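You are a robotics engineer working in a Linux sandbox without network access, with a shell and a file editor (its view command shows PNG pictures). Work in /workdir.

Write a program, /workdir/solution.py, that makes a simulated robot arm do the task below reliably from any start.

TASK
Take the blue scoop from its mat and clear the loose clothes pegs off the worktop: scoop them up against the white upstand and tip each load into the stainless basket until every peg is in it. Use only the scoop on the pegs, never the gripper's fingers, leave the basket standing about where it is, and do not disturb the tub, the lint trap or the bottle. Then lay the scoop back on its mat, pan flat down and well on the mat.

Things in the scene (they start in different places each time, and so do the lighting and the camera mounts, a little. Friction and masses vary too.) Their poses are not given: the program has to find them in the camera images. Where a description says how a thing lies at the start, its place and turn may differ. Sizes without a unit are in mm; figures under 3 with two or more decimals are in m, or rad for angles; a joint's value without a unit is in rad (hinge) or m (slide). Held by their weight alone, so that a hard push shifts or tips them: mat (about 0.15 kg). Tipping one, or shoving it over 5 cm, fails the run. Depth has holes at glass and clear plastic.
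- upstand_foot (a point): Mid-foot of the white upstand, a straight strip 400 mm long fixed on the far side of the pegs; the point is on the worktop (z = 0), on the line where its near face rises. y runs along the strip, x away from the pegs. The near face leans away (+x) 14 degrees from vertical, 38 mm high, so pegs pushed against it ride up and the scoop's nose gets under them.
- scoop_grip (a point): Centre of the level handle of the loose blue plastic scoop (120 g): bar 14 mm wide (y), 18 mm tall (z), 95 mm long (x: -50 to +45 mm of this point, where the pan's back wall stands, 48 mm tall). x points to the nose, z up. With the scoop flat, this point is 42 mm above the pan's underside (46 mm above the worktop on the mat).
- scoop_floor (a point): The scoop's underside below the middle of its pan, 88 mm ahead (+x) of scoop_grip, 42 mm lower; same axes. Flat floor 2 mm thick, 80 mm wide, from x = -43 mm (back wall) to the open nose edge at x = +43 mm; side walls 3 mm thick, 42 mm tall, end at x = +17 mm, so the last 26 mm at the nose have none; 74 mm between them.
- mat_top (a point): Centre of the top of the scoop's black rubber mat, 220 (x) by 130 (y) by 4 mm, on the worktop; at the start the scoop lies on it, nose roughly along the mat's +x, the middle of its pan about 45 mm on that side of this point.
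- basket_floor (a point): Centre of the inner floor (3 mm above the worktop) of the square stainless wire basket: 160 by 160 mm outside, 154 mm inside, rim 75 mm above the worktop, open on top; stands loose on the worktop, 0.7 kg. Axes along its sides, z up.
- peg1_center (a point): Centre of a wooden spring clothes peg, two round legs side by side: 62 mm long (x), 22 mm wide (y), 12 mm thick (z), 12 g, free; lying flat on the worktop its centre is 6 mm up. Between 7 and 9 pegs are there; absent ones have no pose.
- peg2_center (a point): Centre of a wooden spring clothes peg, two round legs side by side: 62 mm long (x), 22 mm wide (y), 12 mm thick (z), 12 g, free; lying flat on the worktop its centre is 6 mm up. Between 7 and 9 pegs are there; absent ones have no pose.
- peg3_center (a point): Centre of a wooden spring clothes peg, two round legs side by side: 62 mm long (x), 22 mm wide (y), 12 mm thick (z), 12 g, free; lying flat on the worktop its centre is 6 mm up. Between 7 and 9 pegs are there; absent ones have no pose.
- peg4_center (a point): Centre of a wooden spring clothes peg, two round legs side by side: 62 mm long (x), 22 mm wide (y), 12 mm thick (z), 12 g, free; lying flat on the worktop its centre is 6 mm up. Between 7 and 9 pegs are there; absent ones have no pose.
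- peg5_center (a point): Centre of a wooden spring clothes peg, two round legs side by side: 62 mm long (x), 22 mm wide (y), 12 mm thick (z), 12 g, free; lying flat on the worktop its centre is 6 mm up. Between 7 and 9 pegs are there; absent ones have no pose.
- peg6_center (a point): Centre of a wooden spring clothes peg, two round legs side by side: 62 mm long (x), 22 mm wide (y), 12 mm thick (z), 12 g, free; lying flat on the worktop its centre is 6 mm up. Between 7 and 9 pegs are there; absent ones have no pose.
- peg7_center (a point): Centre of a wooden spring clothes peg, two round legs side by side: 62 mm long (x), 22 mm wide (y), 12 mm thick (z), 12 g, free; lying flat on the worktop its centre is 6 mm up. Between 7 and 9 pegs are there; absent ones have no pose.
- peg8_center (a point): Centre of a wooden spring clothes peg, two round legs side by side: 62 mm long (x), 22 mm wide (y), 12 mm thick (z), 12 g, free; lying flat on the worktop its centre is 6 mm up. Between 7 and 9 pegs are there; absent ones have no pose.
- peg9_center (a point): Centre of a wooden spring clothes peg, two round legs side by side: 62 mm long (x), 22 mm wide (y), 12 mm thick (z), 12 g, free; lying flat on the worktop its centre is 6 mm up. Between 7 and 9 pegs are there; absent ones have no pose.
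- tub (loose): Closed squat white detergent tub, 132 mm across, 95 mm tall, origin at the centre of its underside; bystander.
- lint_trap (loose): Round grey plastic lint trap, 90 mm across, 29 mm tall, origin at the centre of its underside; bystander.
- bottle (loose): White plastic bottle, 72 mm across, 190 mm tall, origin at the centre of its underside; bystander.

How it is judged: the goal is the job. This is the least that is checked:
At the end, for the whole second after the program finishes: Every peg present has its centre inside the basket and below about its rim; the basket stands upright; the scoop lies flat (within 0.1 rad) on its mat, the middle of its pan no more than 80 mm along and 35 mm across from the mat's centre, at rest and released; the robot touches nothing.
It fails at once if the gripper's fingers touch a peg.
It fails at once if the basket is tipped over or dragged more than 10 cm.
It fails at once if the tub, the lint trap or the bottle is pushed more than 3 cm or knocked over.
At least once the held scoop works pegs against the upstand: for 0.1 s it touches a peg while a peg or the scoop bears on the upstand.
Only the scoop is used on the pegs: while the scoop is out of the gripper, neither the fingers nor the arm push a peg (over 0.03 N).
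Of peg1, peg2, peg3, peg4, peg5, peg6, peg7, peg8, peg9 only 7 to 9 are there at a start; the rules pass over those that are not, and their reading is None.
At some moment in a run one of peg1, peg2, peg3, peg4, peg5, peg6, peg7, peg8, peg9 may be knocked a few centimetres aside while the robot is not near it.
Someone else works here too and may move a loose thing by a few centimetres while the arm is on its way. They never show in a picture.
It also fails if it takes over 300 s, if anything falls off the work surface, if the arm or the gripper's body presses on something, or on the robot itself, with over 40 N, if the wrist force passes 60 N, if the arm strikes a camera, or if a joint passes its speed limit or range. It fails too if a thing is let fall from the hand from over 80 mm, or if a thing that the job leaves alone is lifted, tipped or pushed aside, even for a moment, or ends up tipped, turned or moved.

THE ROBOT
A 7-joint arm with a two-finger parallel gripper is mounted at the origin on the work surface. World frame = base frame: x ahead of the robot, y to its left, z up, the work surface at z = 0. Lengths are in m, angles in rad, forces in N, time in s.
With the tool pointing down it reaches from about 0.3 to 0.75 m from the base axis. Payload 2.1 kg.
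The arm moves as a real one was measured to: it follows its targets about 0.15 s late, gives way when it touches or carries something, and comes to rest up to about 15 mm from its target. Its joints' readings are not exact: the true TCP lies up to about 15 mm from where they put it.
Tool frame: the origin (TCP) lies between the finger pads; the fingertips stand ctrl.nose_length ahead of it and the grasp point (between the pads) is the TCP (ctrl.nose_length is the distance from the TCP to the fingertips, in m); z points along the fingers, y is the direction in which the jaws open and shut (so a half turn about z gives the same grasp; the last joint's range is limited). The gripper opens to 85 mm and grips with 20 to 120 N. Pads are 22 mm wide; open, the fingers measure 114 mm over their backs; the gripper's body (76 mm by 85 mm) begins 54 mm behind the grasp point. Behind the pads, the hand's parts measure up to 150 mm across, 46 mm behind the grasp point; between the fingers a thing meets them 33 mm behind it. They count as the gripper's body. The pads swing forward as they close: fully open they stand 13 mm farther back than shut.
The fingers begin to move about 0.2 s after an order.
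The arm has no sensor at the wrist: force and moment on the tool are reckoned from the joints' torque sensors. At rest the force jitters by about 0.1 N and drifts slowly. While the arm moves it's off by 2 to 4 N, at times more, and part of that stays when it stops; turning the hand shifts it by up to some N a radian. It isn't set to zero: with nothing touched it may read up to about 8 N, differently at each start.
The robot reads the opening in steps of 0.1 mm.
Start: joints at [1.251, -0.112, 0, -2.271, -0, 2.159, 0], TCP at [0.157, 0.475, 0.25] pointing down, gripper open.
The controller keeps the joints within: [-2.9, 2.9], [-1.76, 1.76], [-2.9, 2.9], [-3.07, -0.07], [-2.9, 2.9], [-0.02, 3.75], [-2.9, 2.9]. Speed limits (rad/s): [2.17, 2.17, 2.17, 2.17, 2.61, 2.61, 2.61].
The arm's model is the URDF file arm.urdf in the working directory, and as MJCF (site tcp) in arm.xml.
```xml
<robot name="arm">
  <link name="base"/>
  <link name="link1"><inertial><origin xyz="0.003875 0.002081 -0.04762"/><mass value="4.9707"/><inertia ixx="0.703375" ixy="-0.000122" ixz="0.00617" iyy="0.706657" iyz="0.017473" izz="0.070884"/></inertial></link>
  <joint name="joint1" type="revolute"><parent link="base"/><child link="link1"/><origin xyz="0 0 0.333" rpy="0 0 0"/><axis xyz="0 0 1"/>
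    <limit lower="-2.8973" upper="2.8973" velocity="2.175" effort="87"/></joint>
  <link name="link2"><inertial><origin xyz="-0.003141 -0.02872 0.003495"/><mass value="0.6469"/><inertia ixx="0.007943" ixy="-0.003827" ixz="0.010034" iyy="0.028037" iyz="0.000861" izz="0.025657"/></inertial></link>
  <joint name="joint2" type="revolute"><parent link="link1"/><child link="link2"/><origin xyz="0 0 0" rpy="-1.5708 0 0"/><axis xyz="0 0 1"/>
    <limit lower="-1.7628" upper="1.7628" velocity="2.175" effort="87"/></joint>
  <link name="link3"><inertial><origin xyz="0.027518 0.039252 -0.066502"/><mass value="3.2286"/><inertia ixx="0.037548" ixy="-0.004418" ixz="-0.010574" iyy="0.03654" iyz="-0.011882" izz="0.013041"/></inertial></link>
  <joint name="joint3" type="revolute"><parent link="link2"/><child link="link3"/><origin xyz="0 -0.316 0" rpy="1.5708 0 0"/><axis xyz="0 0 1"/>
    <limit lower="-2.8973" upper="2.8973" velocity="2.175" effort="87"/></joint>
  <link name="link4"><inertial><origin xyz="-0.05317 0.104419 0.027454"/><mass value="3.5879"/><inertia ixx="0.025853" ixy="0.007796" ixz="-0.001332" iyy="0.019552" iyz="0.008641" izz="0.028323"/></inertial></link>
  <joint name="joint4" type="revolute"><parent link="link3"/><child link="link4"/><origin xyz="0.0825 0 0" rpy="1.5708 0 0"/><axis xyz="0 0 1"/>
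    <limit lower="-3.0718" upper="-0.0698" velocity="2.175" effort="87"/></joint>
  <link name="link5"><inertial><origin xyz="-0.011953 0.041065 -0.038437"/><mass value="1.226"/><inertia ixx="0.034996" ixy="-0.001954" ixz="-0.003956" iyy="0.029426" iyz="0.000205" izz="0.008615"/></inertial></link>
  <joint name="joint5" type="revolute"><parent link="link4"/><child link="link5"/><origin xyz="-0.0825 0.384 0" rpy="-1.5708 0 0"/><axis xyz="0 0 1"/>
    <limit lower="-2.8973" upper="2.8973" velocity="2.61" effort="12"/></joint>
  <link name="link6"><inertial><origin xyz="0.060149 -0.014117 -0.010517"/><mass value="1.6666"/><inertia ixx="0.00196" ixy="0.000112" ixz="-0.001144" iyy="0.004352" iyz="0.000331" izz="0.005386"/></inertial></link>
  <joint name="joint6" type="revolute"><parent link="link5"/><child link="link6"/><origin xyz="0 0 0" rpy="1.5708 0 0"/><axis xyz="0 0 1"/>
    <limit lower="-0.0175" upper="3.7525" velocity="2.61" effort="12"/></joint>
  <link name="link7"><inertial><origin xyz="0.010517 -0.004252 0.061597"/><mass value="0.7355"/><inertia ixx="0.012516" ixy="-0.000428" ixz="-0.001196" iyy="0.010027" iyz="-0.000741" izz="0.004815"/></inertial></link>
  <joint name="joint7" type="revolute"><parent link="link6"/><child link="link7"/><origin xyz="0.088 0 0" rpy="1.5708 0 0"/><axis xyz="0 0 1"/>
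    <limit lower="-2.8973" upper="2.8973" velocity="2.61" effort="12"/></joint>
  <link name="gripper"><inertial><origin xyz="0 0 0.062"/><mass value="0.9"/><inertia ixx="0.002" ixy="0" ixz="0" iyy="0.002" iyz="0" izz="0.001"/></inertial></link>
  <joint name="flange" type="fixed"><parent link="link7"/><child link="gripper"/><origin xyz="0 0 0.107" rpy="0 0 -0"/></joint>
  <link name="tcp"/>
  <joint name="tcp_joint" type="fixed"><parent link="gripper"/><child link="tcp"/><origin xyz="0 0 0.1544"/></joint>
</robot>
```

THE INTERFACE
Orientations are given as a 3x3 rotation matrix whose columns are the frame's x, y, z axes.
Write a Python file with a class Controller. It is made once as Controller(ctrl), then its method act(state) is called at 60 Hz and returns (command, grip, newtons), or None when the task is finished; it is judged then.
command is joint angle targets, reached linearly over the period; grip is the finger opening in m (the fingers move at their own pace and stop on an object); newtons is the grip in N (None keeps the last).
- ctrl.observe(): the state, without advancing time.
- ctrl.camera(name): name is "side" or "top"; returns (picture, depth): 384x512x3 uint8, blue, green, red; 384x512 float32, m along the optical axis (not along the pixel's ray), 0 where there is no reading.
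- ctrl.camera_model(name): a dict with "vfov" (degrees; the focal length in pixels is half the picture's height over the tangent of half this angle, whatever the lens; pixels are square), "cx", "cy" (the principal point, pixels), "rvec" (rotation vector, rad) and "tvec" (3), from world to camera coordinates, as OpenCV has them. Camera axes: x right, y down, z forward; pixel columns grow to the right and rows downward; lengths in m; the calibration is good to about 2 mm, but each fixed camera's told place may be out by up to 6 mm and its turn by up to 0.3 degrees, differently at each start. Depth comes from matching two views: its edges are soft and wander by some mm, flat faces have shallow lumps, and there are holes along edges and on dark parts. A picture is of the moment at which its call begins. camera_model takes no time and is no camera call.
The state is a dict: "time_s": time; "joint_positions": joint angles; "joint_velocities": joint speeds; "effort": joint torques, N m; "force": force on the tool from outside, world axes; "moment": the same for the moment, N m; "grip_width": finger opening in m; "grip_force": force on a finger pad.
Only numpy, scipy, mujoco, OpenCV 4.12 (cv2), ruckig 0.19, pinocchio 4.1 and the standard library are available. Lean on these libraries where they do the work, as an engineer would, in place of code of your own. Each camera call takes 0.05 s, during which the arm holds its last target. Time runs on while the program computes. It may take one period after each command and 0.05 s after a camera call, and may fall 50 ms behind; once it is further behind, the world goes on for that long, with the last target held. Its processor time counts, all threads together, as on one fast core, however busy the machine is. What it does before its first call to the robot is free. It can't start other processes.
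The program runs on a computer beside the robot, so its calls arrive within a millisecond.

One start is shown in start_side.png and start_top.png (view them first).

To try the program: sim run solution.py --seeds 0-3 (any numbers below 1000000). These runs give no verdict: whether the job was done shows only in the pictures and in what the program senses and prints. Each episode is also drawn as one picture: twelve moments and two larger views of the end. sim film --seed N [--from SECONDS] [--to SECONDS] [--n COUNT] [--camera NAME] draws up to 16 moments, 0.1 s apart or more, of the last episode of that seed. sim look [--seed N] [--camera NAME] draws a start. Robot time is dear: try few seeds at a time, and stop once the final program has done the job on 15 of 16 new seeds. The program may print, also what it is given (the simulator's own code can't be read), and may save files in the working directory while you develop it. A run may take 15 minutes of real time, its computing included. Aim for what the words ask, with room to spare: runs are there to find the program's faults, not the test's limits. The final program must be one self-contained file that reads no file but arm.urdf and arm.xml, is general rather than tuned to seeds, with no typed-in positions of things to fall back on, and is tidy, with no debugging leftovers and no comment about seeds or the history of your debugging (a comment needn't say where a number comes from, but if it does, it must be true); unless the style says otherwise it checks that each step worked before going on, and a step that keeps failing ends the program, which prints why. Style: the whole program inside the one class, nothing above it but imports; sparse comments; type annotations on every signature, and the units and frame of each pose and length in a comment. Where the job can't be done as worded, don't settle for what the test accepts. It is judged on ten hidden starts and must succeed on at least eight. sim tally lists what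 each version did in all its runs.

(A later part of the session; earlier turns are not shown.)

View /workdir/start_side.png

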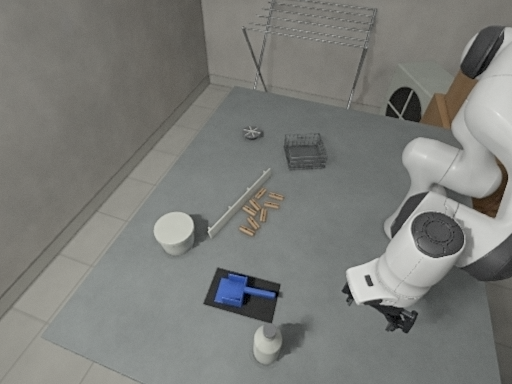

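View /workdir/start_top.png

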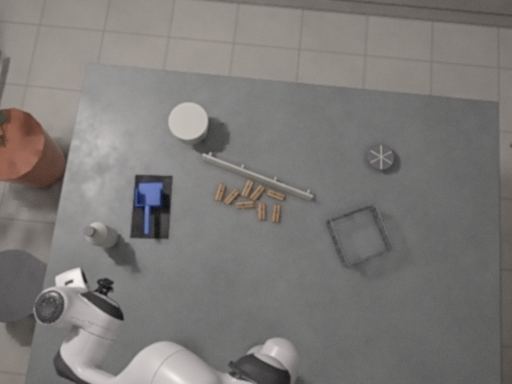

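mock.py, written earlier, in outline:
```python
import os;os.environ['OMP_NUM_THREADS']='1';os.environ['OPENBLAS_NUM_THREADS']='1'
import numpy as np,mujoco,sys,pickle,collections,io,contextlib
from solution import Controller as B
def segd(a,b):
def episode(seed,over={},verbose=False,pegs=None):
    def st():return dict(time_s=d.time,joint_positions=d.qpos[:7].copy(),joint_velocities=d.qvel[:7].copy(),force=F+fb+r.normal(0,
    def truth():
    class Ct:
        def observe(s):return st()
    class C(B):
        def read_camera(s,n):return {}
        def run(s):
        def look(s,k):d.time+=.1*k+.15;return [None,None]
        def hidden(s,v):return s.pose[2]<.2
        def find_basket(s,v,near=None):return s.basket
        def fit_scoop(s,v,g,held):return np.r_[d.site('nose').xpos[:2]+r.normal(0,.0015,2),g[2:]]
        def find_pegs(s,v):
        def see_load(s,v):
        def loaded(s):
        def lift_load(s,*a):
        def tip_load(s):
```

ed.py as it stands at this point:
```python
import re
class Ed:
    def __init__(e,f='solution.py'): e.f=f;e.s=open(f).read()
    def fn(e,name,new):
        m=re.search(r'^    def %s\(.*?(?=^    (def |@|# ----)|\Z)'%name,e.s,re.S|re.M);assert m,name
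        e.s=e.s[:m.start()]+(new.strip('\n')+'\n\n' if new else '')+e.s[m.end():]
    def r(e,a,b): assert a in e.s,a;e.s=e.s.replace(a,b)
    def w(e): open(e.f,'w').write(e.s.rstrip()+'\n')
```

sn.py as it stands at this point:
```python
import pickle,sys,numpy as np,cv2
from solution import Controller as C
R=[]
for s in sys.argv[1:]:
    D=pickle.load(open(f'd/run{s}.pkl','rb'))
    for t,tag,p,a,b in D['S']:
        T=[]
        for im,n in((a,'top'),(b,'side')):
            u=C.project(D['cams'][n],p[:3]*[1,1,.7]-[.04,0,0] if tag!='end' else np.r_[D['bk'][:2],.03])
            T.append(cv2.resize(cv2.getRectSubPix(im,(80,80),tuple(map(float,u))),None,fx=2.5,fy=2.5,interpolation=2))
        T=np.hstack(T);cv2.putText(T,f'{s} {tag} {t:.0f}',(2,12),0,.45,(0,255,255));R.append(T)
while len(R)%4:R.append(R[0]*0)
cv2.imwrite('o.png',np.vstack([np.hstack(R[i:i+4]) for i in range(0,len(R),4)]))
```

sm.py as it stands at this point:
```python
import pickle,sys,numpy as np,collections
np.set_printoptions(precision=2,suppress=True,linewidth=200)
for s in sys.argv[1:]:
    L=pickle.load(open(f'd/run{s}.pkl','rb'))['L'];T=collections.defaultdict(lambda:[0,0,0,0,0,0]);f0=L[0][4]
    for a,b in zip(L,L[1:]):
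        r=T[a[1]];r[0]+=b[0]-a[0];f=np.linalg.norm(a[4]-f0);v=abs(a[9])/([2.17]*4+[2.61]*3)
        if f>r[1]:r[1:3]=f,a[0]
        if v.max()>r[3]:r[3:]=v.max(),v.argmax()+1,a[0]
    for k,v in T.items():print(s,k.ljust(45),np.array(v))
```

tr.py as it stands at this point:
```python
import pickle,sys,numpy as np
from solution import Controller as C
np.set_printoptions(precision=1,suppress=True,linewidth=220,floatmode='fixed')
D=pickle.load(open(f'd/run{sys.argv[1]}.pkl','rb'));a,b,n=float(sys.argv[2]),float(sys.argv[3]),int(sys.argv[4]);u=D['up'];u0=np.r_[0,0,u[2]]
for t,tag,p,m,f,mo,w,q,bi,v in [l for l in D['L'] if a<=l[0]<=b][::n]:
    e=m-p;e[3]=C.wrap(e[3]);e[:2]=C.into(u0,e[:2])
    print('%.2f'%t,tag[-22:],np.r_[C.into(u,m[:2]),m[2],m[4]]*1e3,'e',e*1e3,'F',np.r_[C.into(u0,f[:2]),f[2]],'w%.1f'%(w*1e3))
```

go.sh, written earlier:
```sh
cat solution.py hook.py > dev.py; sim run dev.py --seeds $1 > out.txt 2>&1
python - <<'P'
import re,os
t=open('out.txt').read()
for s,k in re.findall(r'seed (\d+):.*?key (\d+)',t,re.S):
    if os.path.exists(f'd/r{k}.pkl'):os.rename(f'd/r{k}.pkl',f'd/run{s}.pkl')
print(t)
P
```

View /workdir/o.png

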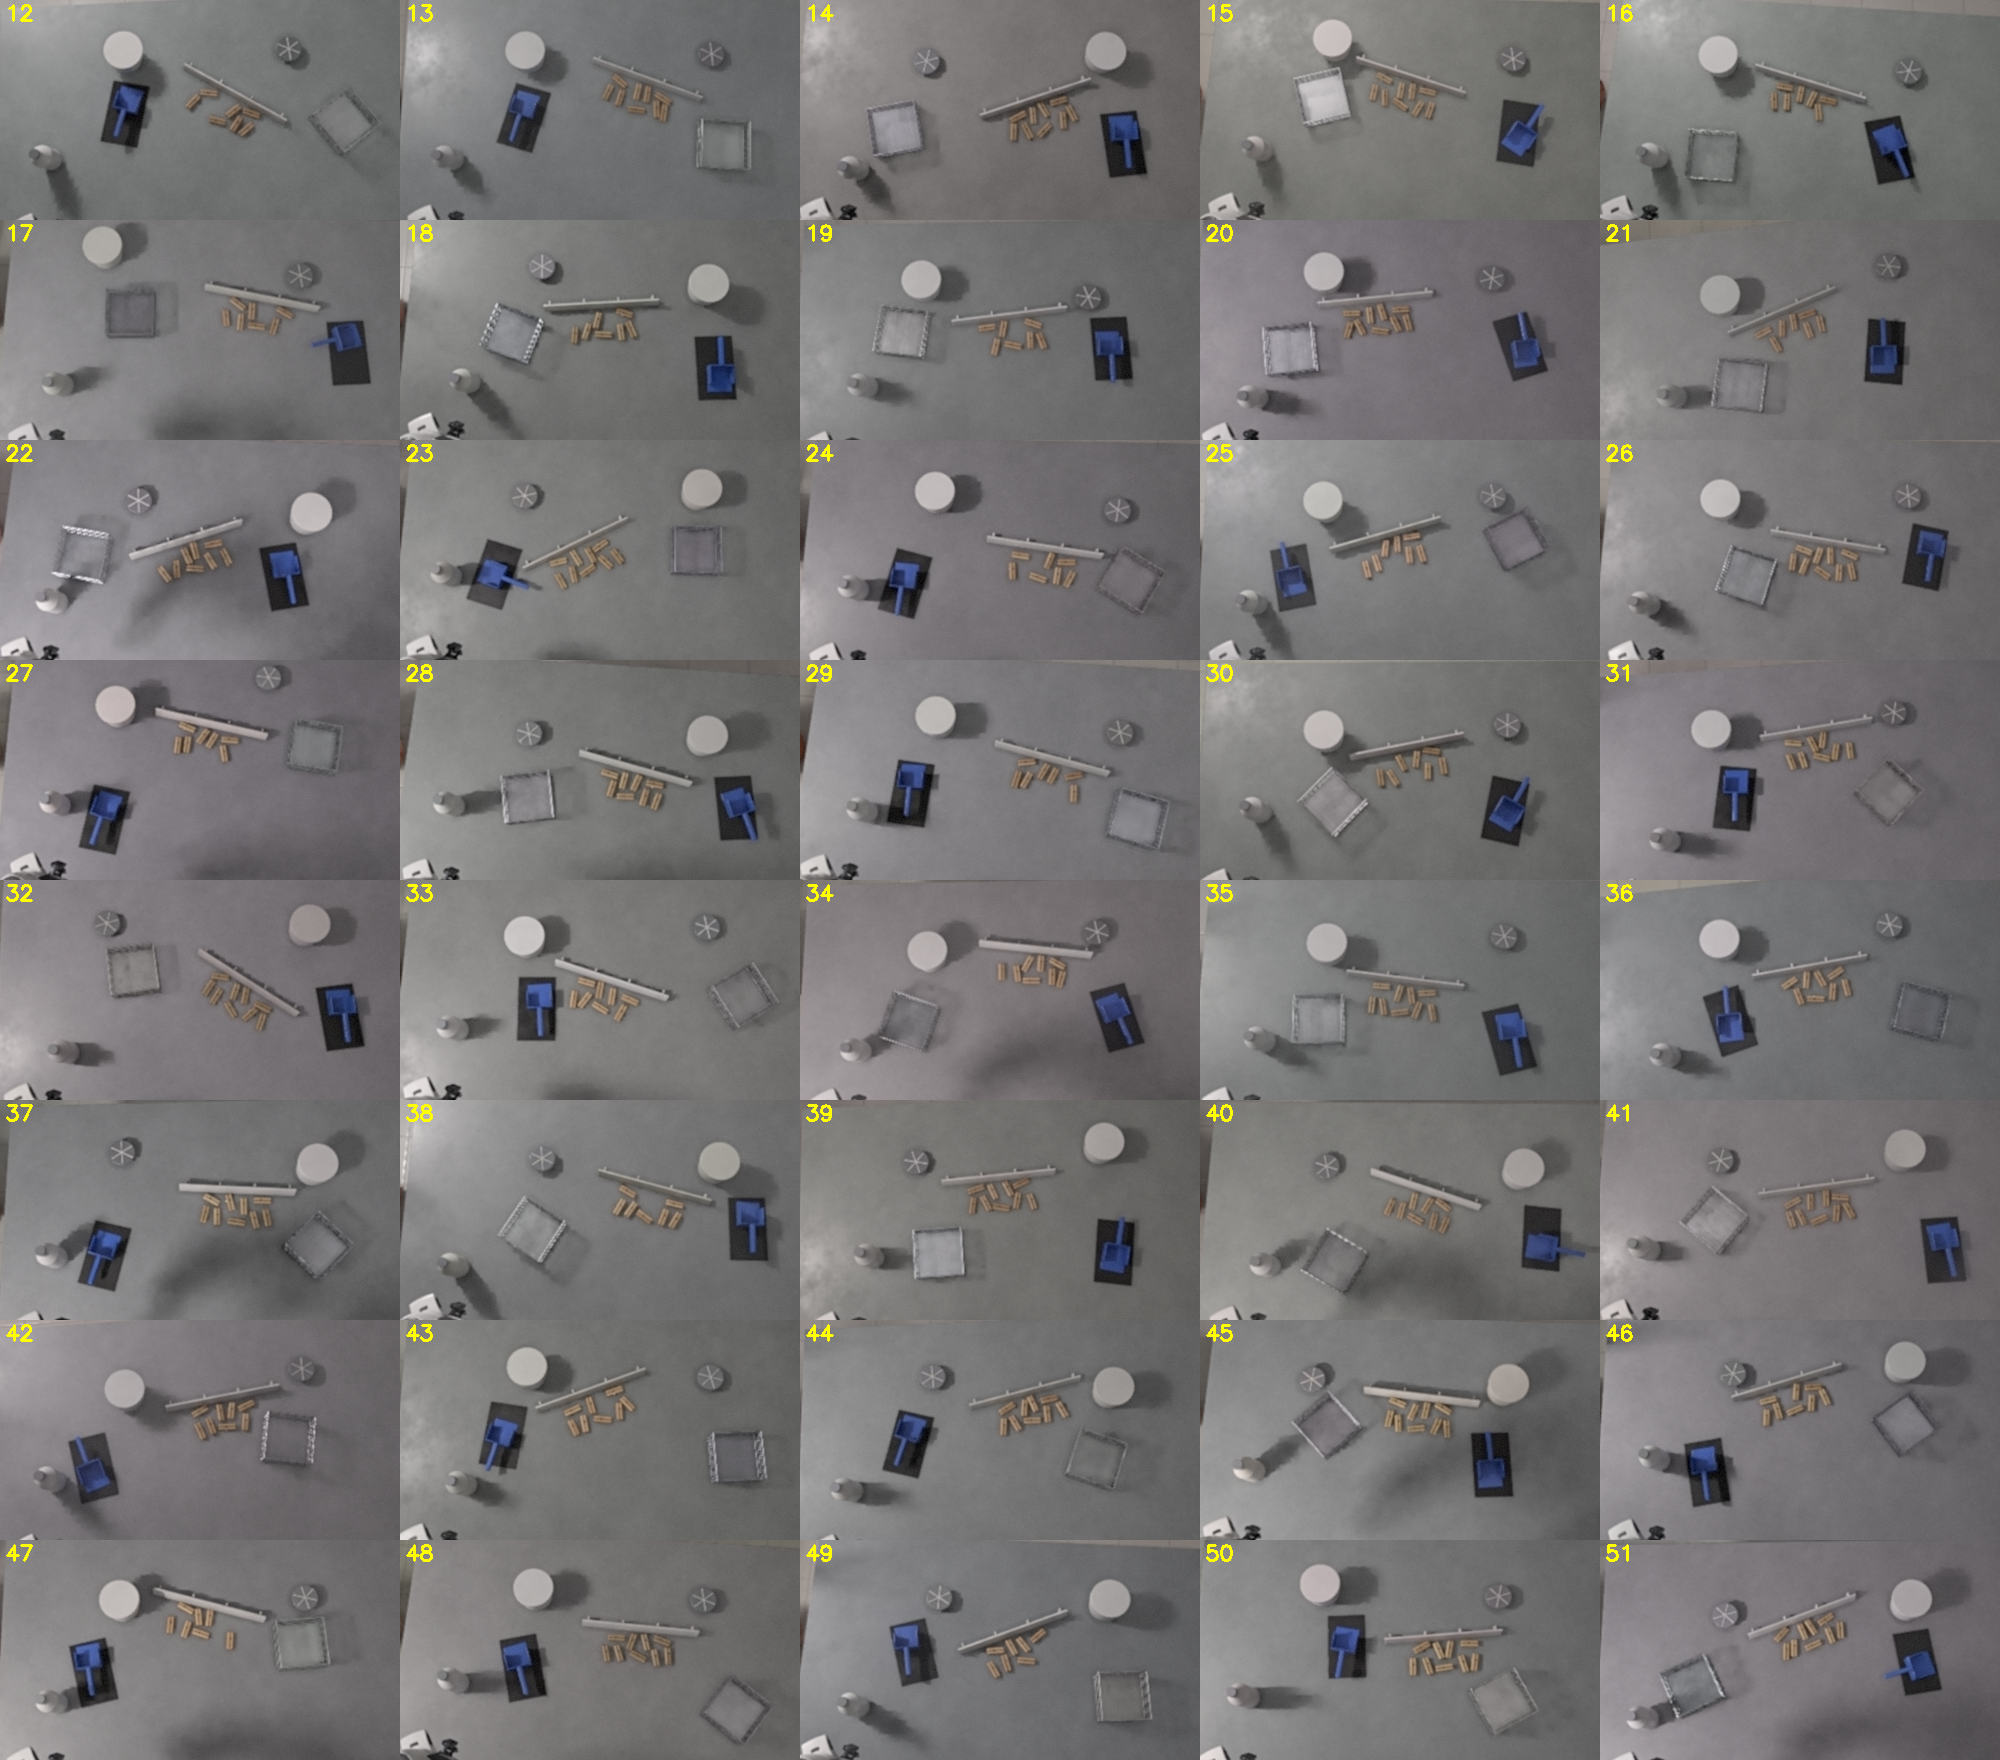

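```bash
cd /workdir; python - <<'E'
from mock import *
o=B.joint_path
def jp(s,p):
    r=o(s,p)
    if len(p)==12:print(p[-1,3].round(2),None if r is None else (r[8],r[-1]))
    elif r is None:
        k=len(p)
        while o(s,p[:k]) is None:k-=1
        print(o(s,p[:k])[-6:],p[k])
    return r
B.joint_path=jp;print(episode(1048)[4])
E
```

```text
1.26 None
1.65 None
-1.89 None
-1.49 None
-1.1 None
-0.71 None
-0.32 None
0.08 None
0.47 None
0.86 (array([-1.189,  0.892,  0.055, -1.032,  0.233,  1.786, -2.08 ]), array([-0.62 ,  0.673, -0.146, -1.323, -0.81 ,  1.89 , -1.289]))
[[ 0.243 -0.39   0.055 -2.905 -0.217  2.728  0.647]
 [ 0.23  -0.398  0.054 -2.913 -0.208  2.732  0.62 ]
 [ 0.202 -0.415  0.051 -2.931 -0.186  2.739  0.552]
 [ 0.156 -0.441  0.044 -2.957 -0.148  2.75   0.441]
 [ 0.095 -0.468  0.031 -2.984 -0.096  2.76   0.286]
 [ 0.026 -0.489  0.012 -3.005 -0.036  2.767  0.108]] [ 0.501 -0.016  0.145  0.001 -0.254  0.   ]
Stopped: the way to pose [ 0.45 -0.54  0.11  0.86 -0.05  0.  ] is out of reach
```

```bash
cd /workdir; cat > e6.py <<'E'
from ed import *
e=Ed()
e.r('''        best = np.argmax(np.where(off.min(axis=1) < 0.037, score, -np.inf))
        met = off[best] - half_y < 0.052
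        start = np.array([(centres[:, 0] - half_x)[met].min() - 0.018, lanes[best, 0]])
        return np.r_[self.out_of(self.upstand, start), self.upstand[2]]
''','''        rear = np.where(off - half_y < 0.052, centres[:, 0] - half_x, 0.0).min(axis=1)
        starts = np.c_[rear - 0.018, lanes]
        track = np.linspace(starts - [0.15, 0], starts * [0, 1], 25)
        flanks = self.out_of(self.upstand, np.vstack([track - [0, 0.04], track + [0, 0.04]]))  # m, world
        score -= 150 * np.maximum(0.092 - abs(self.into(self.basket, flanks)).max(axis=-1).min(axis=0), 0)
        best = np.argmax(np.where(off.min(axis=1) < 0.037, score, -np.inf))
        return np.r_[self.out_of(self.upstand, starts[best]), self.upstand[2]]
''')
e.r('''        yield from self.move(*(self.roomy(self.pose_at(start, z, self.PUSH_PITCH)) for z in (self.pose[2], 0.014)))
''','''        over, low = (self.roomy(self.pose_at(start, z, self.PUSH_PITCH)) for z in (max(self.pose[2], 0.1), 0.014))
        if not (yield from self.move(over, low, guard=14.0)):
            yield from self.move(self.raised())
            return
''')
e.r('yield from self.move(self.varied(z=0.035))','yield from self.move(self.varied(z=0.1))')
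e.r('''            yield from self.move(*self.tipping_poses(yaw)[:2], pace=0.7)
''','''            arrival, level = self.tipping_poses(yaw)[:2]
            yield from self.move(self.halfway(arrival), arrival, level, pace=0.7)
''')
e.r('''    def raised(''','''    def halfway(self, goal: np.ndarray) -> np.ndarray:
        """The pose midway to a goal on an arc about the base."""
        middle = (self.pose + goal) / 2
        middle[:2] *= (np.hypot(*self.pose[:2]) + np.hypot(*goal[:2])) / 2 / np.hypot(*middle[:2])
        return middle

    def raised(''')
e.r('''            way = [self.pose, *self.tipping_poses(yaw)]
            poses = np.vstack([np.linspace(way[0], way[1], 9)[1:], way[2:]])
            # The last pose leaves room for the basket to be moved further off.
            joints = self.joint_path(np.vstack([poses, poses[-1] * [1.05, 1.05, 2, 1, 1, 1]]))
''','''            way = self.tipping_poses(yaw)
            middle, leaving = self.halfway(way[0]), np.r_[way[-1][:2], self.TRAVEL_Z, way[-1][3:]]
            poses = np.vstack([np.linspace(self.pose, middle, 4)[1:], np.linspace(middle, way[0], 4)[1:3], way, leaving])
            joints = self.joint_path(poses)
''')
e.r('-2.85, -1.1)','-2.85, -1.2)');e.r('least = 0.335','least = 0.34')
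e.w()
E
python e6.py; python -c "
from mock import *
R=batch(range(1040,1120))"; for s in 11 23-24 30 42; do bash go.sh $s | grep -v -E 'stroke|loaded True|key|turn'; done; python sn.py 11 23 24 30 42;  python sm.py 11 23 24 30 42 | grep -E 'take_scoop/move|stroke/move|tip_load/move|set_jaws/'
```

View /workdir/o.png

```text
{} {'jam': 0.12, 'strokes': 4.83, 'empty': 0.09, 'spill': 0.0, 'left': 0.0, 'fail': 0.0, 't': 111.63} tmax 171 F 30 v 1.52
seed 11: ran (93.42 s, 2.26 s of it while the program computed)
  peaks (forces smoothed over 0.04 s; joint_speed as a share of its limit): {'wrist_N': 9.97, 'joint_speed': 0.59}; upsets: ['peg6 knocked at 29.3 s']
  printed:
    0.0 basket [0.52  0.274 0.45 ]
    0.0 mat [ 0.496 -0.406  0.   ]
    0.0 scoop [ 0.601 -0.413 -0.045]
    6.7 scoop [ 0.603 -0.413 -0.07 ]
    9.4 sight [-0.    -0.     0.     0.012  0.     0.   ] shift [0. 0. 0.]
    12.7 pegs 7 [[-88, -97, 7], [-83, -56, 22], [-104, 3, 89], [-43, 18, 164], [-84, 56, 164], [-25, -89, 82], [-32, 81, 112]]
    19.5 sight [-0.003 -0.004  0.    -0.026  0.     0.   ] shift [0.    0.    0.002]
    27.1   push gap 0.000
    33.2 sight [-0.001 -0.003  0.    -0.029  0.     0.   ] shift [-0.003 -0.004  0.002]
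    37.2 aside
    39.5 pegs 4 [[-104, 3, 89], [-34, 26, 164], [-85, 57, 164], [-32, 81, 112]]
    47.2   push gap -0.000
    52.7 sight [ 0.001 -0.006  0.    -0.028  0.     0.   ] shift [-0.003 -0.004  0.002]
    56.7 aside
    59.3 pegs 2 [[-104, 3, 89], [-34, 22, 164]]
    67.2   push gap -0.001
    73.0 sight [-0.    -0.     0.    -0.011  0.     0.   ] shift [-0.003 -0.004  0.002]
    76.9 aside
    79.1 pegs 0 []
    82.4   loaded False
    82.4 pegs 0 []
    No peg is left on the worktop or in the scoop.
    84.8 mat [ 0.5   -0.406  0.   ]
    91.0 scoop [ 0.58  -0.395 -0.01 ]
    91.0 mat [ 0.5   -0.406  0.   ]
    The scoop is back on its mat.
    91.0 END pegs 0 pan on mat [0.037 0.012]
seed 11 drawn, picture: /workdir/pics/film_23_11.png
1 run

seed 23: ran (142.62 s, 3.33 s of it while the program computed)
  peaks (forces smoothed over 0.04 s; joint_speed as a share of its limit): {'wrist_N': 11.7, 'joint_speed': 0.87}; upsets: ['basket was moved 27 mm at 29.3 s', 'peg8 knocked at 36.3 s']
  printed:
    0.0 basket [ 0.548 -0.278  1.55 ]
    0.0 mat [0.46  0.414 2.88 ]
    0.0 scoop [0.472 0.459 1.221]
    4.6 scoop [0.471 0.459 1.222]
    7.4 sight [0.    0.001 0.    0.004 0.    0.   ] shift [0. 0. 0.]
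    10.6 pegs 9 [[-81, 113, 2], [-79, 65, 167], [-46, -18, 2], [-93, -55, 17], [-90, 14, 100], [-20, 87, 77], [-34, 30, 2], [-92, -100, 10], [-32, -64, 100]]
    17.6 sight [0.004 0.004 0.    0.002 0.    0.   ] shift [0.    0.    0.001]
    25.0   push gap -0.002
    31.5 sight [0.002 0.004 0.    0.035 0.    0.   ] shift [0.004 0.004 0.001]
    31.5 basket [ 0.568 -0.262  1.55 ]
    35.6 pegs 7 [[-77, 64, 167], [-46, -18, 2], [-90, -54, 17], [-89, 16, 100], [-34, 30, 2], [-91, -99, 10], [-32, -64, 100]]
    42.8   push gap -0.004
    46.2   loaded False
    46.2 aside
    48.9 pegs 7 [[-102, 47, 10], [-34, -20, 2], [-32, -64, 100], [-33, 31, 10], [-74, 1, 85], [-90, -54, 17], [-94, -100, 10]]
    57.5   push gap -0.002
    64.0 sight [0.001 0.01  0.    0.103 0.    0.   ] shift [0.004 0.004 0.001]
    68.1 pegs 4 [[-91, -56, 10], [-32, -64, 100], [-38, -20, 167], [-91, -99, 10]]
    76.0   push gap -0.001
    81.6 sight [-0.01   0.027  0.     0.35   0.     0.   ] shift [0.004 0.004 0.001]
    85.8 aside
    88.7 pegs 3 [[-93, -55, 10], [-36, -12, 175], [-49, -71, 62]]
    96.6   push gap -0.001
    102.4 sight [-0.004  0.017  0.     0.127  0.     0.   ] shift [0.004 0.004 0.001]
    106.5 aside
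    109.4 pegs 2 [[-67, -3, 32], [-31, -11, 25]]
    117.0   push gap -0.002
    123.3 sight [0.001 0.011 0.    0.111 0.    0.   ] shift [0.004 0.004 0.001]
    127.5 basket [ 0.572 -0.274  1.55 ]
    127.5 pegs 0 []
    131.6   loaded False
    131.6 basket [ 0.568 -0.266  1.55 ]
    131.6 pegs 0 []
    No peg is left on the worktop or in the scoop.
    134.0 mat [0.456 0.414 2.82 ]
    140.2 scoop [ 0.532  0.373 -0.319]
    140.2 mat [0.456 0.414 2.88 ]
    The scoop is back on its mat.
    140.2 END pegs 0 pan on mat [-0.041  0.018]
seed 24: ran (118.08 s, 2.68 s of it while the program computed)
  peaks (forces smoothed over 0.04 s; joint_speed as a share of its limit): {'wrist_N': 11.77, 'joint_speed': 0.77}; upsets: ['basket was moved 35 mm at 30.0 s', 'peg3 knocked at 32.8 s']
  printed:
    0.0 basket [ 0.468 -0.37   1.   ]
    0.0 mat [0.448 0.394 2.88 ]
    0.0 scoop [ 0.517  0.392 -0.087]
    5.0 scoop [ 0.517  0.39  -0.096]
    7.7 sight [0.    0.001 0.    0.003 0.    0.   ] shift [0. 0. 0.]
    11.0 pegs 7 [[-86, -101, 158], [-82, -56, 0], [-98, 6, 83], [-88, 98, 8], [-34, -24, 165], [-30, -84, 98], [-31, 78, 90]]
    18.0 sight [0.    0.007 0.    0.006 0.    0.   ] shift [0.    0.    0.002]
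    25.5   push gap -0.001
    31.5 sight [-0.    -0.007  0.     0.045  0.     0.   ] shift [0.    0.007 0.002]
    31.5 basket [ 0.436 -0.382  1.   ]
    35.7 pegs 5 [[-69, -89, 158], [-30, -84, 98], [-87, -108, 158], [-98, 6, 83], [-34, -24, 165]]
    43.5   push gap -0.000
    48.8 sight [-0.002 -0.003  0.    -0.007  0.     0.   ] shift [0.    0.007 0.002]
    52.7 pegs 3 [[-98, 8, 83], [-34, -24, 165], [-26, -79, 90]]
    59.5   push gap -0.001
    65.0 sight [-0.003 -0.005  0.    -0.033  0.     0.   ] shift [0.    0.007 0.002]
    69.0 pegs 2 [[-98, 6, 83], [-34, -24, 165]]
    76.7   push gap -0.000
    82.2 sight [-0.003 -0.006  0.    -0.033  0.     0.   ] shift [0.    0.007 0.002]
    86.3 pegs 1 [[-46, 41, 30]]
    93.3   push gap -0.001
    99.1 sight [-0.003 -0.005  0.     0.015  0.     0.   ] shift [0.    0.007 0.002]
    103.1 pegs 0 []
    107.0   loaded False
    107.0 pegs 0 []
    No peg is left on the worktop or in the scoop.
    109.5 mat [0.448 0.394 2.88 ]
    115.6 scoop [ 0.522  0.362 -0.258]
    115.6 mat [0.448 0.398 2.88 ]
    The scoop is back on its mat.
    115.6 END pegs 0 pan on mat [-0.037  0.016]
seed 23 drawn, picture: /workdir/pics/film_25_23.png
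seed 24 drawn, picture: /workdir/pics/film_25_24.png
2 run

seed 30: ran (123.84 s, 2.49 s of it while the program computed)
  peaks (forces smoothed over 0.04 s; joint_speed as a share of its limit): {'wrist_N': 10.63, 'joint_speed': 0.6}
  printed:
    0.0 basket [0.464 0.27  0.8  ]
    0.0 mat [ 0.44  -0.306  2.88 ]
    0.0 scoop [ 0.388 -0.283  2.598]
    7.5 scoop [ 0.387 -0.279 -3.669]
    10.2 sight [ 0.     0.003  0.    -0.052  0.     0.   ] shift [0. 0. 0.]
    13.5 pegs 7 [[-88, 71, 19], [-80, 112, 176], [-90, -51, 169], [-83, -108, 176], [-43, 31, 11], [-41, -22, 161], [-24, -81, 79]]
    21.8 sight [-0.012  0.002  0.     0.052  0.     0.   ] shift [ 0.     0.    -0.002]
    29.2   push gap -0.003
    34.4 sight [ 0.001 -0.008  0.    -0.002  0.     0.   ] shift [-0.012  0.002 -0.002]
    38.5 aside
    40.9 pegs 6 [[-43, 31, 11], [-71, 55, 4], [-90, -53, 169], [-83, -108, 176], [-41, -22, 161], [-22, -81, 79]]
    48.5   push gap 0.001
    53.8 sight [-0.001 -0.008  0.     0.044  0.     0.   ] shift [-0.012  0.002 -0.002]
    57.9 pegs 4 [[-90, -51, 169], [-83, -108, 176], [-41, -22, 161], [-22, -81, 79]]
    65.5   push gap -0.002
    71.3 sight [ 0.004 -0.009  0.     0.048  0.     0.   ] shift [-0.012  0.002 -0.002]
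    75.4 pegs 3 [[-90, -53, 169], [-41, -20, 169], [-36, -87, 26]]
    83.1   push gap -0.002
    88.8 sight [ 0.002 -0.007  0.     0.077  0.     0.   ] shift [-0.012  0.002 -0.002]
    92.9 pegs 2 [[-36, -25, 139], [-38, -25, 41]]
    99.5   push gap -0.003
    105.2 sight [ 0.003 -0.01   0.     0.027  0.     0.   ] shift [-0.012  0.002 -0.002]
    109.2 pegs 0 []
    112.7   loaded False
    112.7 pegs 0 []
    No peg is left on the worktop or in the scoop.
    115.2 mat [ 0.44  -0.302  2.88 ]
    121.5 scoop [ 0.517 -0.314 -0.255]
    121.5 mat [ 0.44  -0.302  2.88 ]
    The scoop is back on its mat.
    121.5 END pegs 0 pan on mat [-0.034 -0.008]
seed 30 drawn, picture: /workdir/pics/film_26_30.png
1 run

seed 42: ran (34.54 s, 1.71 s of it while the program computed)
  peaks (forces smoothed over 0.04 s; joint_speed as a share of its limit): {'wrist_N': 39.07, 'joint_speed': 0.51}
  printed:
    0.0 basket [ 0.492 -0.254  1.35 ]
    0.0 mat [0.456 0.414 0.18 ]
    0.0 scoop [0.384 0.397 3.453]
    6.4 scoop [0.383 0.397 3.446]
    9.1 sight [-0.002  0.002  0.    -0.008  0.     0.   ] shift [0. 0. 0.]
    12.3 pegs 8 [[-89, 111, 16], [-77, 72, 9], [-86, -48, 166], [-91, 17, 84], [-37, 29, 174], [-40, -9, 159], [-20, 98, 106], [-32, -64, 106]]
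    Giving up on the pegs: the scoop meets no surface
    24.9 mat [0.452 0.414 0.18 ]
    32.1 scoop [0.529 0.422 0.168]
    32.1 mat [0.456 0.414 0.18 ]
    The scoop is back on its mat.
    32.1 END pegs 8 pan on mat [ 0.031 -0.005]
seed 42 drawn, picture: /workdir/pics/film_27_42.png
1 run

11 take_scoop/move                               [10.71  4.35 11.21  0.52  1.    3.92]
11 take_scoop/set_jaws/hold                      [ 0.5   5.42 10.46  0.02  6.   10.43]
11 clear_pegs/stroke/move                        [ 7.54  5.62 21.11  0.35  2.   61.93]
11 clear_pegs/tip_load/move                      [19.42  4.24 54.33  0.44  4.   35.48]
11 return_scoop/lay_down/set_jaws/hold           [ 0.5   2.17 88.54  0.    4.   88.38]
23 take_scoop/move                               [8.64 5.14 9.19 0.34 1.   2.94]
23 take_scoop/set_jaws/hold                      [0.5  5.65 8.38 0.01 7.   8.36]
23 clear_pegs/stroke/move                        [16.79  6.83 36.5   0.73  4.   69.24]
23 clear_pegs/tip_load/move                      [34.01  6.12 35.52  0.37  5.   63.29]
23 return_scoop/lay_down/set_jaws/hold           [  0.5    3.38 137.6    0.     2.   137.73]
24 take_scoop/move                               [8.98 4.39 9.6  0.33 7.   3.04]
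24 take_scoop/set_jaws/hold                      [0.5  1.84 8.68 0.02 6.   8.7 ]
24 clear_pegs/stroke/move                        [13.1   5.04 69.    0.78  4.   70.1 ]
24 clear_pegs/tip_load/move                      [31.37  5.28 29.01  0.46  4.   50.97]
24 return_scoop/lay_down/set_jaws/hold           [  0.5    1.96 113.24   0.     2.   113.36]
30 take_scoop/move                               [11.53  5.92 12.16  0.5   7.    2.91]
30 take_scoop/set_jaws/hold                      [ 0.5   5.09 11.26  0.02  5.   11.24]
30 clear_pegs/stroke/move                        [12.24  7.05 76.19  0.6   4.   58.92]
30 clear_pegs/tip_load/move                      [31.22  5.14 92.16  0.54  7.   32.72]
30 return_scoop/lay_down/set_jaws/hold           [  0.5    1.18 119.13   0.     6.   119.18]
42 take_scoop/move                               [10.37  4.08 10.6   0.51  7.    3.  ]
42 take_scoop/set_jaws/hold                      [ 0.5   4.26 10.1   0.05  5.   10.08]
42 return_scoop/lay_down/set_jaws/hold           [ 0.5   1.23 29.57  0.    2.   29.77]
```

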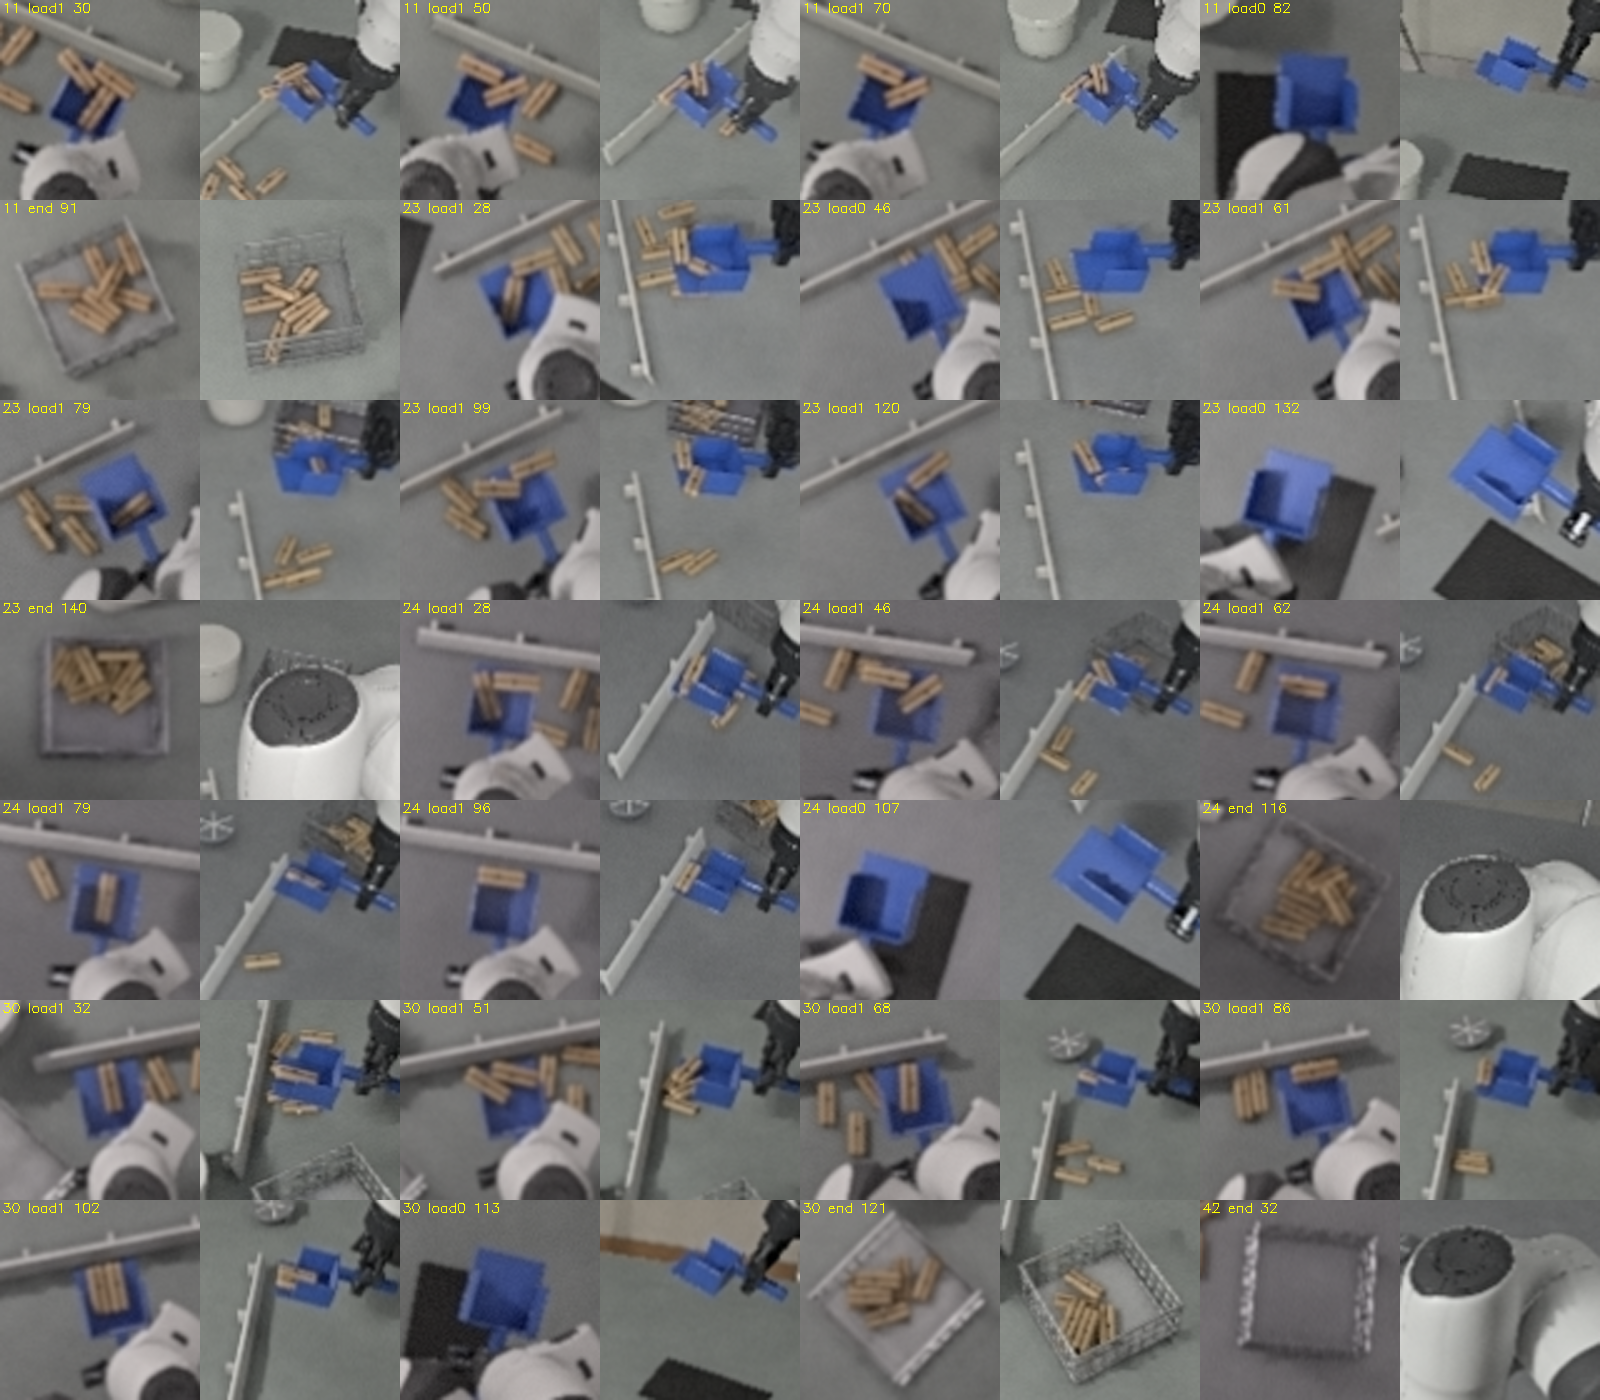

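```bash
cd /workdir; python tr.py 42 16 22 10 | cut -c1-150; python sm.py 42 23| awk '$0~/calib|confirm|aside\/move|lay_down\/move/'; python - <<'E'
from ed import *
e=Ed()
e.r('''            return guess + [change[0], change[1], 0, 10 * change[2], 0, 0]''','''            return guess + [change[0], change[1], 0, 0 if held else 10 * change[2], 0, 0]''')
e.r('np.ones(3)  # centred','np.ones(2 if held else 3)  # centred')
e.r('Adjusts x, y and yaw of a pose until',"Adjusts a pose's x, y and, unless held, yaw until")
e.w()
E
cat solution.py > cap.py; cat >> cap.py <<'E'
np.set_printoptions(precision=1,suppress=True,linewidth=200)
Base=Controller
class Controller(Base):
    def run(s):
        yield from s.take_scoop(s.survey())
        P=np.array([.47,.12,.06,0.1,.1,0]);yield from s.move(P+[0,0,.2,0,0,0],P)
        for x,y,w in [(0,0,0),(0,-20,0),(0,-15,0),(0,-10,0),(0,-5,0),(0,0,0),(0,10,0),(0,30,0),(0,60,0),(0,55,0),(0,50,0),(0,40,0),(0,20,0),(0,0,0),(40,10,0),(0,0,0),(0,0,.3),(0,0,0),(0,0,-.3),(0,0,0)]:
            yield from s.move(P+[x/1e3,y/1e3,0,w,0,0]);yield from s.hold(.5)
            f=s.measured_pose();V=s.look(2);r=s.fit_scoop(V,f,True);r2=s.fit_scoop(V,f,False)
            print(x,y,w,(f-P)[:2]*1e3,None if r is None else (r-f)[:2]*1e3,None if r2 is None else (r2-f)[[0,1,3]]*1e3,s.state['joint_positions']*1e3)
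E
sim run cap.py --seeds 24
```

```text
16.00 ar_pegs/calibrate/move [-151.6  -23.6  257.2  100.3] e [ 0.5  7.7  3.2 52.9  1.9 -3.5] F [-3.0 -2.0  1.5] w12.6
16.17 ar_pegs/calibrate/move [-152.5  -35.8  237.9  107.8] e [-1.3  3.6  8.0 18.1  7.9 -0.4] F [-2.1 -2.4  2.4] w12.6
16.33 ar_pegs/calibrate/move [-153.8  -36.3  199.6  105.8] e [-2.7  3.7 12.5 10.2  5.8  0.1] F [-2.2 -2.6  1.7] w12.6
16.50 ar_pegs/calibrate/move [-151.8  -35.3  154.1   97.3] e [-0.8  4.7 16.5 12.2 -2.7  0.5] F [-3.8 -2.6 -0.1] w12.6
16.67 ar_pegs/calibrate/move [-149.0  -37.1  110.9   92.3] e [ 2.0  2.9 22.2  8.4 -7.7 -0.9] F [-3.2 -2.9  0.7] w12.6
16.83 ar_pegs/calibrate/move [-148.5  -39.4   68.4   94.5] e [ 2.6  0.6 17.7  3.9 -5.5 -1.6] F [-6.1  0.0  8.7] w12.6
17.00 ar_pegs/calibrate/move [-138.9  -43.6   65.6   67.9] e [ 12.1  -3.6  32.9   2.7 -32.1 -16.0] F [-6.0  2.2 19.4] w12.6
17.17 ar_pegs/calibrate/move [-139.8  -43.1   64.3   65.6] e [ 11.3  -3.1  34.3   2.6 -34.4 -17.3] F [-5.5  3.0 28.1] w12.6
17.33 ibrate/touch_down/hold [-141.0  -42.5   62.1   69.0] e [ 10.1  -2.5  32.1   2.8 -31.0 -15.7] F [-6.9  5.2 41.4] w12.6
17.50 s/calibrate/touch_down [-148.5  -40.7   51.2   86.8] e [  2.6  -0.7  22.5   0.2 -13.2  -7.0] F [-6.4  2.8 33.5] w12.6
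17.67 s/calibrate/touch_down [-159.1  -38.5   31.6  109.6] e [-8.0  1.5  5.4 -4.0  9.6  5.1] F [-2.2 -2.1  2.5] w12.6
17.83 s/calibrate/touch_down [-171.0  -35.0    0.3  141.4] e [-19.9   5.0 -23.5  -6.1  41.4  22.4] F [-4.4 -2.4 -0.5] w12.6
18.00 s/calibrate/touch_down [-162.3  -38.6   -0.6  128.8] e [-11.2   1.4 -21.8  -6.2  28.8  17.6] F [-3.9 -1.5 -0.2] w12.6
18.17 s/calibrate/touch_down [-153.0  -42.6    6.3  113.9] e [ -1.9  -2.6 -12.5  -5.5  13.9  10.2] F [-3.7 -1.0 -0.9] w12.6
18.33 s/calibrate/touch_down [-150.1  -42.6   10.1  107.5] e [ 0.9 -2.6 -6.2 -1.4  7.5  6.0] F [-3.9 -1.7 -1.8] w12.6
18.50 s/calibrate/touch_down [-148.7  -42.3   12.4  103.8] e [ 2.4 -2.3 -1.3  2.3  3.8  3.1] F [-4.2 -2.1 -1.7] w12.6
18.67 s/calibrate/touch_down [-150.2  -41.6   11.6  105.9] e [ 0.9 -1.6  0.3  2.9  5.9  2.7] F [-3.0 -2.6 -0.8] w12.6
18.83 s/calibrate/touch_down [-151.7  -40.6   10.0  105.1] e [-0.6 -0.6  1.3  2.1  5.1  1.7] F [-2.7 -3.2 -0.3] w12.6
19.00 s/calibrate/touch_down [-152.2  -39.9    9.1  101.7] e [-1.1  0.1  2.9  1.2  1.7  0.0] F [-2.8 -3.3  0.0] w12.6
19.17 s/calibrate/touch_down [-152.4  -39.6    8.6   98.2] e [-1.3  0.4  4.8  0.4 -1.8 -1.4] F [-2.7 -3.3  0.2] w12.6
19.33 s/calibrate/touch_down [-152.7  -39.3    8.0   95.7] e [-1.6  0.7  6.7 -0.1 -4.3 -2.5] F [-3.0 -3.5  0.4] w12.6
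19.50 s/calibrate/touch_down [-152.7  -39.2    5.1   95.0] e [-1.6  0.8  6.4 -0.2 -5.0 -2.5] F [-2.9 -3.7  0.6] w12.6
19.67 s/calibrate/touch_down [-153.1  -38.6   -0.2   96.0] e [-2.0  1.4  3.6  0.0 -4.0 -1.4] F [-3.1 -3.5  1.1] w12.6
19.83 s/calibrate/touch_down [-153.1  -38.3   -4.6   96.6] e [-2.0  1.7  1.7  0.3 -3.4 -0.7] F [-3.2 -2.9  0.8] w12.6
20.00 s/calibrate/touch_down [-151.9  -38.8   -7.1   97.0] e [-0.8  1.2  1.7  0.3 -3.0 -0.5] F [-3.5 -2.6  0.9] w12.6
20.17 s/calibrate/touch_down [-151.0  -39.2   -9.5   98.2] e [ 0.1  0.8  1.7  0.3 -1.8 -0.1] F [-3.4 -3.0  1.3] w12.6
20.33 s/calibrate/touch_down [-150.8  -39.2  -12.4   99.6] e [ 0.3  0.8  1.3  0.4 -0.4  0.5] F [-3.4 -3.1  1.4] w12.6
20.50 s/calibrate/touch_down [-150.7  -39.1  -15.2  100.3] e [0.4 0.9 1.0 0.4 0.3 0.9] F [-3.1 -2.9  1.1] w12.6
20.67 s/calibrate/touch_down [-150.6  -39.0  -17.7  100.3] e [0.5 1.0 1.1 0.5 0.3 1.1] F [-2.7 -3.1  1.3] w12.6
20.83 rn_scoop/lay_down/move [-150.7  -39.3  -20.1  100.2] e [ 0.4  0.7 -0.4  0.4  0.2  1.0] F [-2.6 -2.9  1.7] w12.6
21.00 rn_scoop/lay_down/move [-147.6  -41.4  -15.1   95.8] e [ 3.5 -1.4 -4.3 -0.9 -4.2 -1.9] F [-2.6 -2.5 -2.1] w12.6
21.17 rn_scoop/lay_down/move [-147.4  -43.8    6.2   98.3] e [  3.7  -3.8 -11.2  -4.2  -1.7  -6.1] F [-3.5 -1.5 -3.6] w12.6
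21.33 rn_scoop/lay_down/move [-149.7  -45.3   48.1  102.8] e [  1.4  -5.3 -14.8  -7.9   2.8  -5.5] F [-3.5 -2.0 -3.6] w12.6
21.50 rn_scoop/lay_down/move [-151.1  -44.7   96.0  106.4] e [  0.0  -4.7 -16.5  -8.2   6.4  -1.1] F [-2.9 -2.9 -1.0] w12.6
21.67 rn_scoop/lay_down/move [-151.5  -42.5  136.2  112.4] e [ -0.4  -2.5 -26.1  -4.8  12.4   3.6] F [-3.7 -2.5 -2.7] w12.6
21.83 rn_scoop/lay_down/move [-149.7  -42.5  180.9  113.6] e [  1.4  -2.6 -29.3  -2.4  13.6   4.5] F [-3.6 -2.5 -1.6] w12.6
22.00 rn_scoop/lay_down/move [-149.0  -41.0  224.5  111.3] e [  1.2  -6.5 -20.0  -0.1  12.4   1.4] F [-3.9 -4.8 -0.7] w12.6
42 clear_pegs/calibrate/move                     [ 4.83 29.55 16.85  0.39  7.   15.78]
42 clear_pegs/calibrate/touch_down/hold          [ 0.25 43.24 17.35  0.05  2.   17.42]
42 clear_pegs/calibrate/touch_down               [ 3.33 37.04 17.52  0.22  2.   17.73]
42 return_scoop/lay_down/move                    [ 7.33  5.44 22.12  0.37  1.   22.83]
23 clear_pegs/calibrate/move                     [ 5.18  5.68 18.23  0.36  6.   13.56]
23 clear_pegs/calibrate/touch_down/hold          [ 0.25  3.03 14.09  0.03  2.   14.29]
23 clear_pegs/calibrate/touch_down               [ 2.45  3.41 16.74  0.12  6.   14.46]
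23 clear_pegs/calibrate/hold                     [ 0.3   3.18 17.26  0.01  1.   17.46]
23 clear_pegs/inspect/stand_aside/move           [ 8.1   6.12 88.22  0.49  7.   88.11]
23 clear_pegs/confirm_clear/move                 [  3.98   6.24 130.96   0.49   7.   130.71]
23 clear_pegs/confirm_clear/hold                 [  0.1    4.87 131.47   0.02   4.   131.56]
23 return_scoop/lay_down/move                    [  5.59   5.8  132.38   0.33   5.   132.62]
seed 24: ran (38.96 s, 0.68 s of it while the program computed)
  peaks (forces smoothed over 0.04 s; joint_speed as a share of its limit): {'wrist_N': 2.44, 'joint_speed': 0.37}; upsets: ['peg3 knocked at 32.8 s']
  printed:
    0 0 0 [-4.2 -2.2] [-0.4  3.8] [-0.6  4.6 15.7] [  291.3  -191.2     2.  -2755.2    29.1  2448.9   173.5]
    0 -20 0 [  2. -17.] [-3.   1.6] [-3.1  2.8 20.2] [  253.5  -203.7    -9.8 -2765.     28.9  2461.8   116.7]
    0 -15 0 [ -0.5 -17. ] [-1.7  3.1] [-1.9  4.2 22.8] [  252.3  -216.6     2.7 -2774.5    20.4  2461.8   145.3]
    0 -10 0 [  0.2 -10.1] [-2.   3.5] [-2.2  4.7 24.2] [  268.9  -211.3    -1.2 -2768.3    20.2  2461.8   144.8]
    0 -5 0 [ 0.6 -6.4] [-2.3  2.8] [-2.3  4.5 26.4] [  283.9  -192.3    -4.4 -2757.2    20.2  2461.8   163.8]
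    0 0 0 [-0.   1.9] [-2.7  2.3] [-2.9  3.2 17. ] [  301.3  -193.5    -5.1 -2754.8    36.3  2461.8   166.5]
    0 10 0 [-0.9  9.1] [-2.   2.9] [-2.1  4.2 19.4] [  319.1  -198.     -1.7 -2754.3    36.3  2461.8   189.8]
    0 30 0 [ 0.6 30.1] [-2.6  1. ] [-2.8  2.3 21.3] [  374.5  -159.8    -4.2 -2722.3    36.2  2461.8   242.3]
    0 60 0 [-2.5 58.7] [-2.4  2.4] [-2.6  3.9 19.9] [  438.2  -145.2    -2.3 -2701.4    56.9  2461.8   286. ]
    0 55 0 [-0.2 56.3] [-1.5 -0.2] [-1.9  0.8 16.9] [  433.4  -137.8    -3.4 -2695.8    55.7  2461.8   288. ]
    0 50 0 [ 2.1 48.8] [-2.7  1.9] [-3.   3.4 18.8] [  419.1  -141.5    -3.9 -2699.2    38.7  2461.8   287.3]
    0 40 0 [-0.9 41.4] [-1.1  1.8] [-1.1  2.9 18.1] [  398.5  -172.4    -3.7 -2723.6    43.3  2461.8   252. ]
    0 20 0 [ 2.8 20.7] [-3.   1.3] [-3.1  2.4 19.9] [  344.3  -168.8    -0.5 -2728.4    46.4  2461.8   215.3]
    0 0 0 [-0.4  1.4] [-1.8  4.1] [-2.   5.1 18.1] [  300.8  -202.2    -4.5 -2759.9    22.7  2461.8   167.3]
    40 10 0 [39.1  9.2] [-1.8  2.4] [-2.1  4.2 24.7] [  289.7   -90.2    -0.7 -2632.5    29.2  2445.8   169.5]
    0 0 0 [-0.4  0.7] [-2.7  3. ] [-2.9  4.2 20.1] [  294.9  -190.6     0.7 -2752.2    30.4  2457.2   169.5]
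    0 0 0.3 [-0.   0.1] [-3.6  4.8] [-4.3  6.6 38.2] [  205.9  -188.8     0.3 -2747.6   -25.3  2450.8  -168.8]
    0 0 0 [0.4 0.5] [-1.4  4.1] [-1.8  5.7 25.9] [  294.7  -205.4     0.3 -2762.2    26.7  2465.3   168.9]
    0 0 -0.3 [1.9 2.2] [-1.2 -1.1] [-1.1 -0.4 14.1] [  383.4  -161.9    -7.  -2721.8    89.1  2479.5   499.6]
    0 0 0 [-0.3 -1.5] [-1.1  2.8] [-1.5  4.5 26.5] [  302.2  -195.3   -11.  -2756.5    25.9  2460.1   174. ]
seed 24 drawn, picture: /workdir/pics/film_28_24.png
1 run
```

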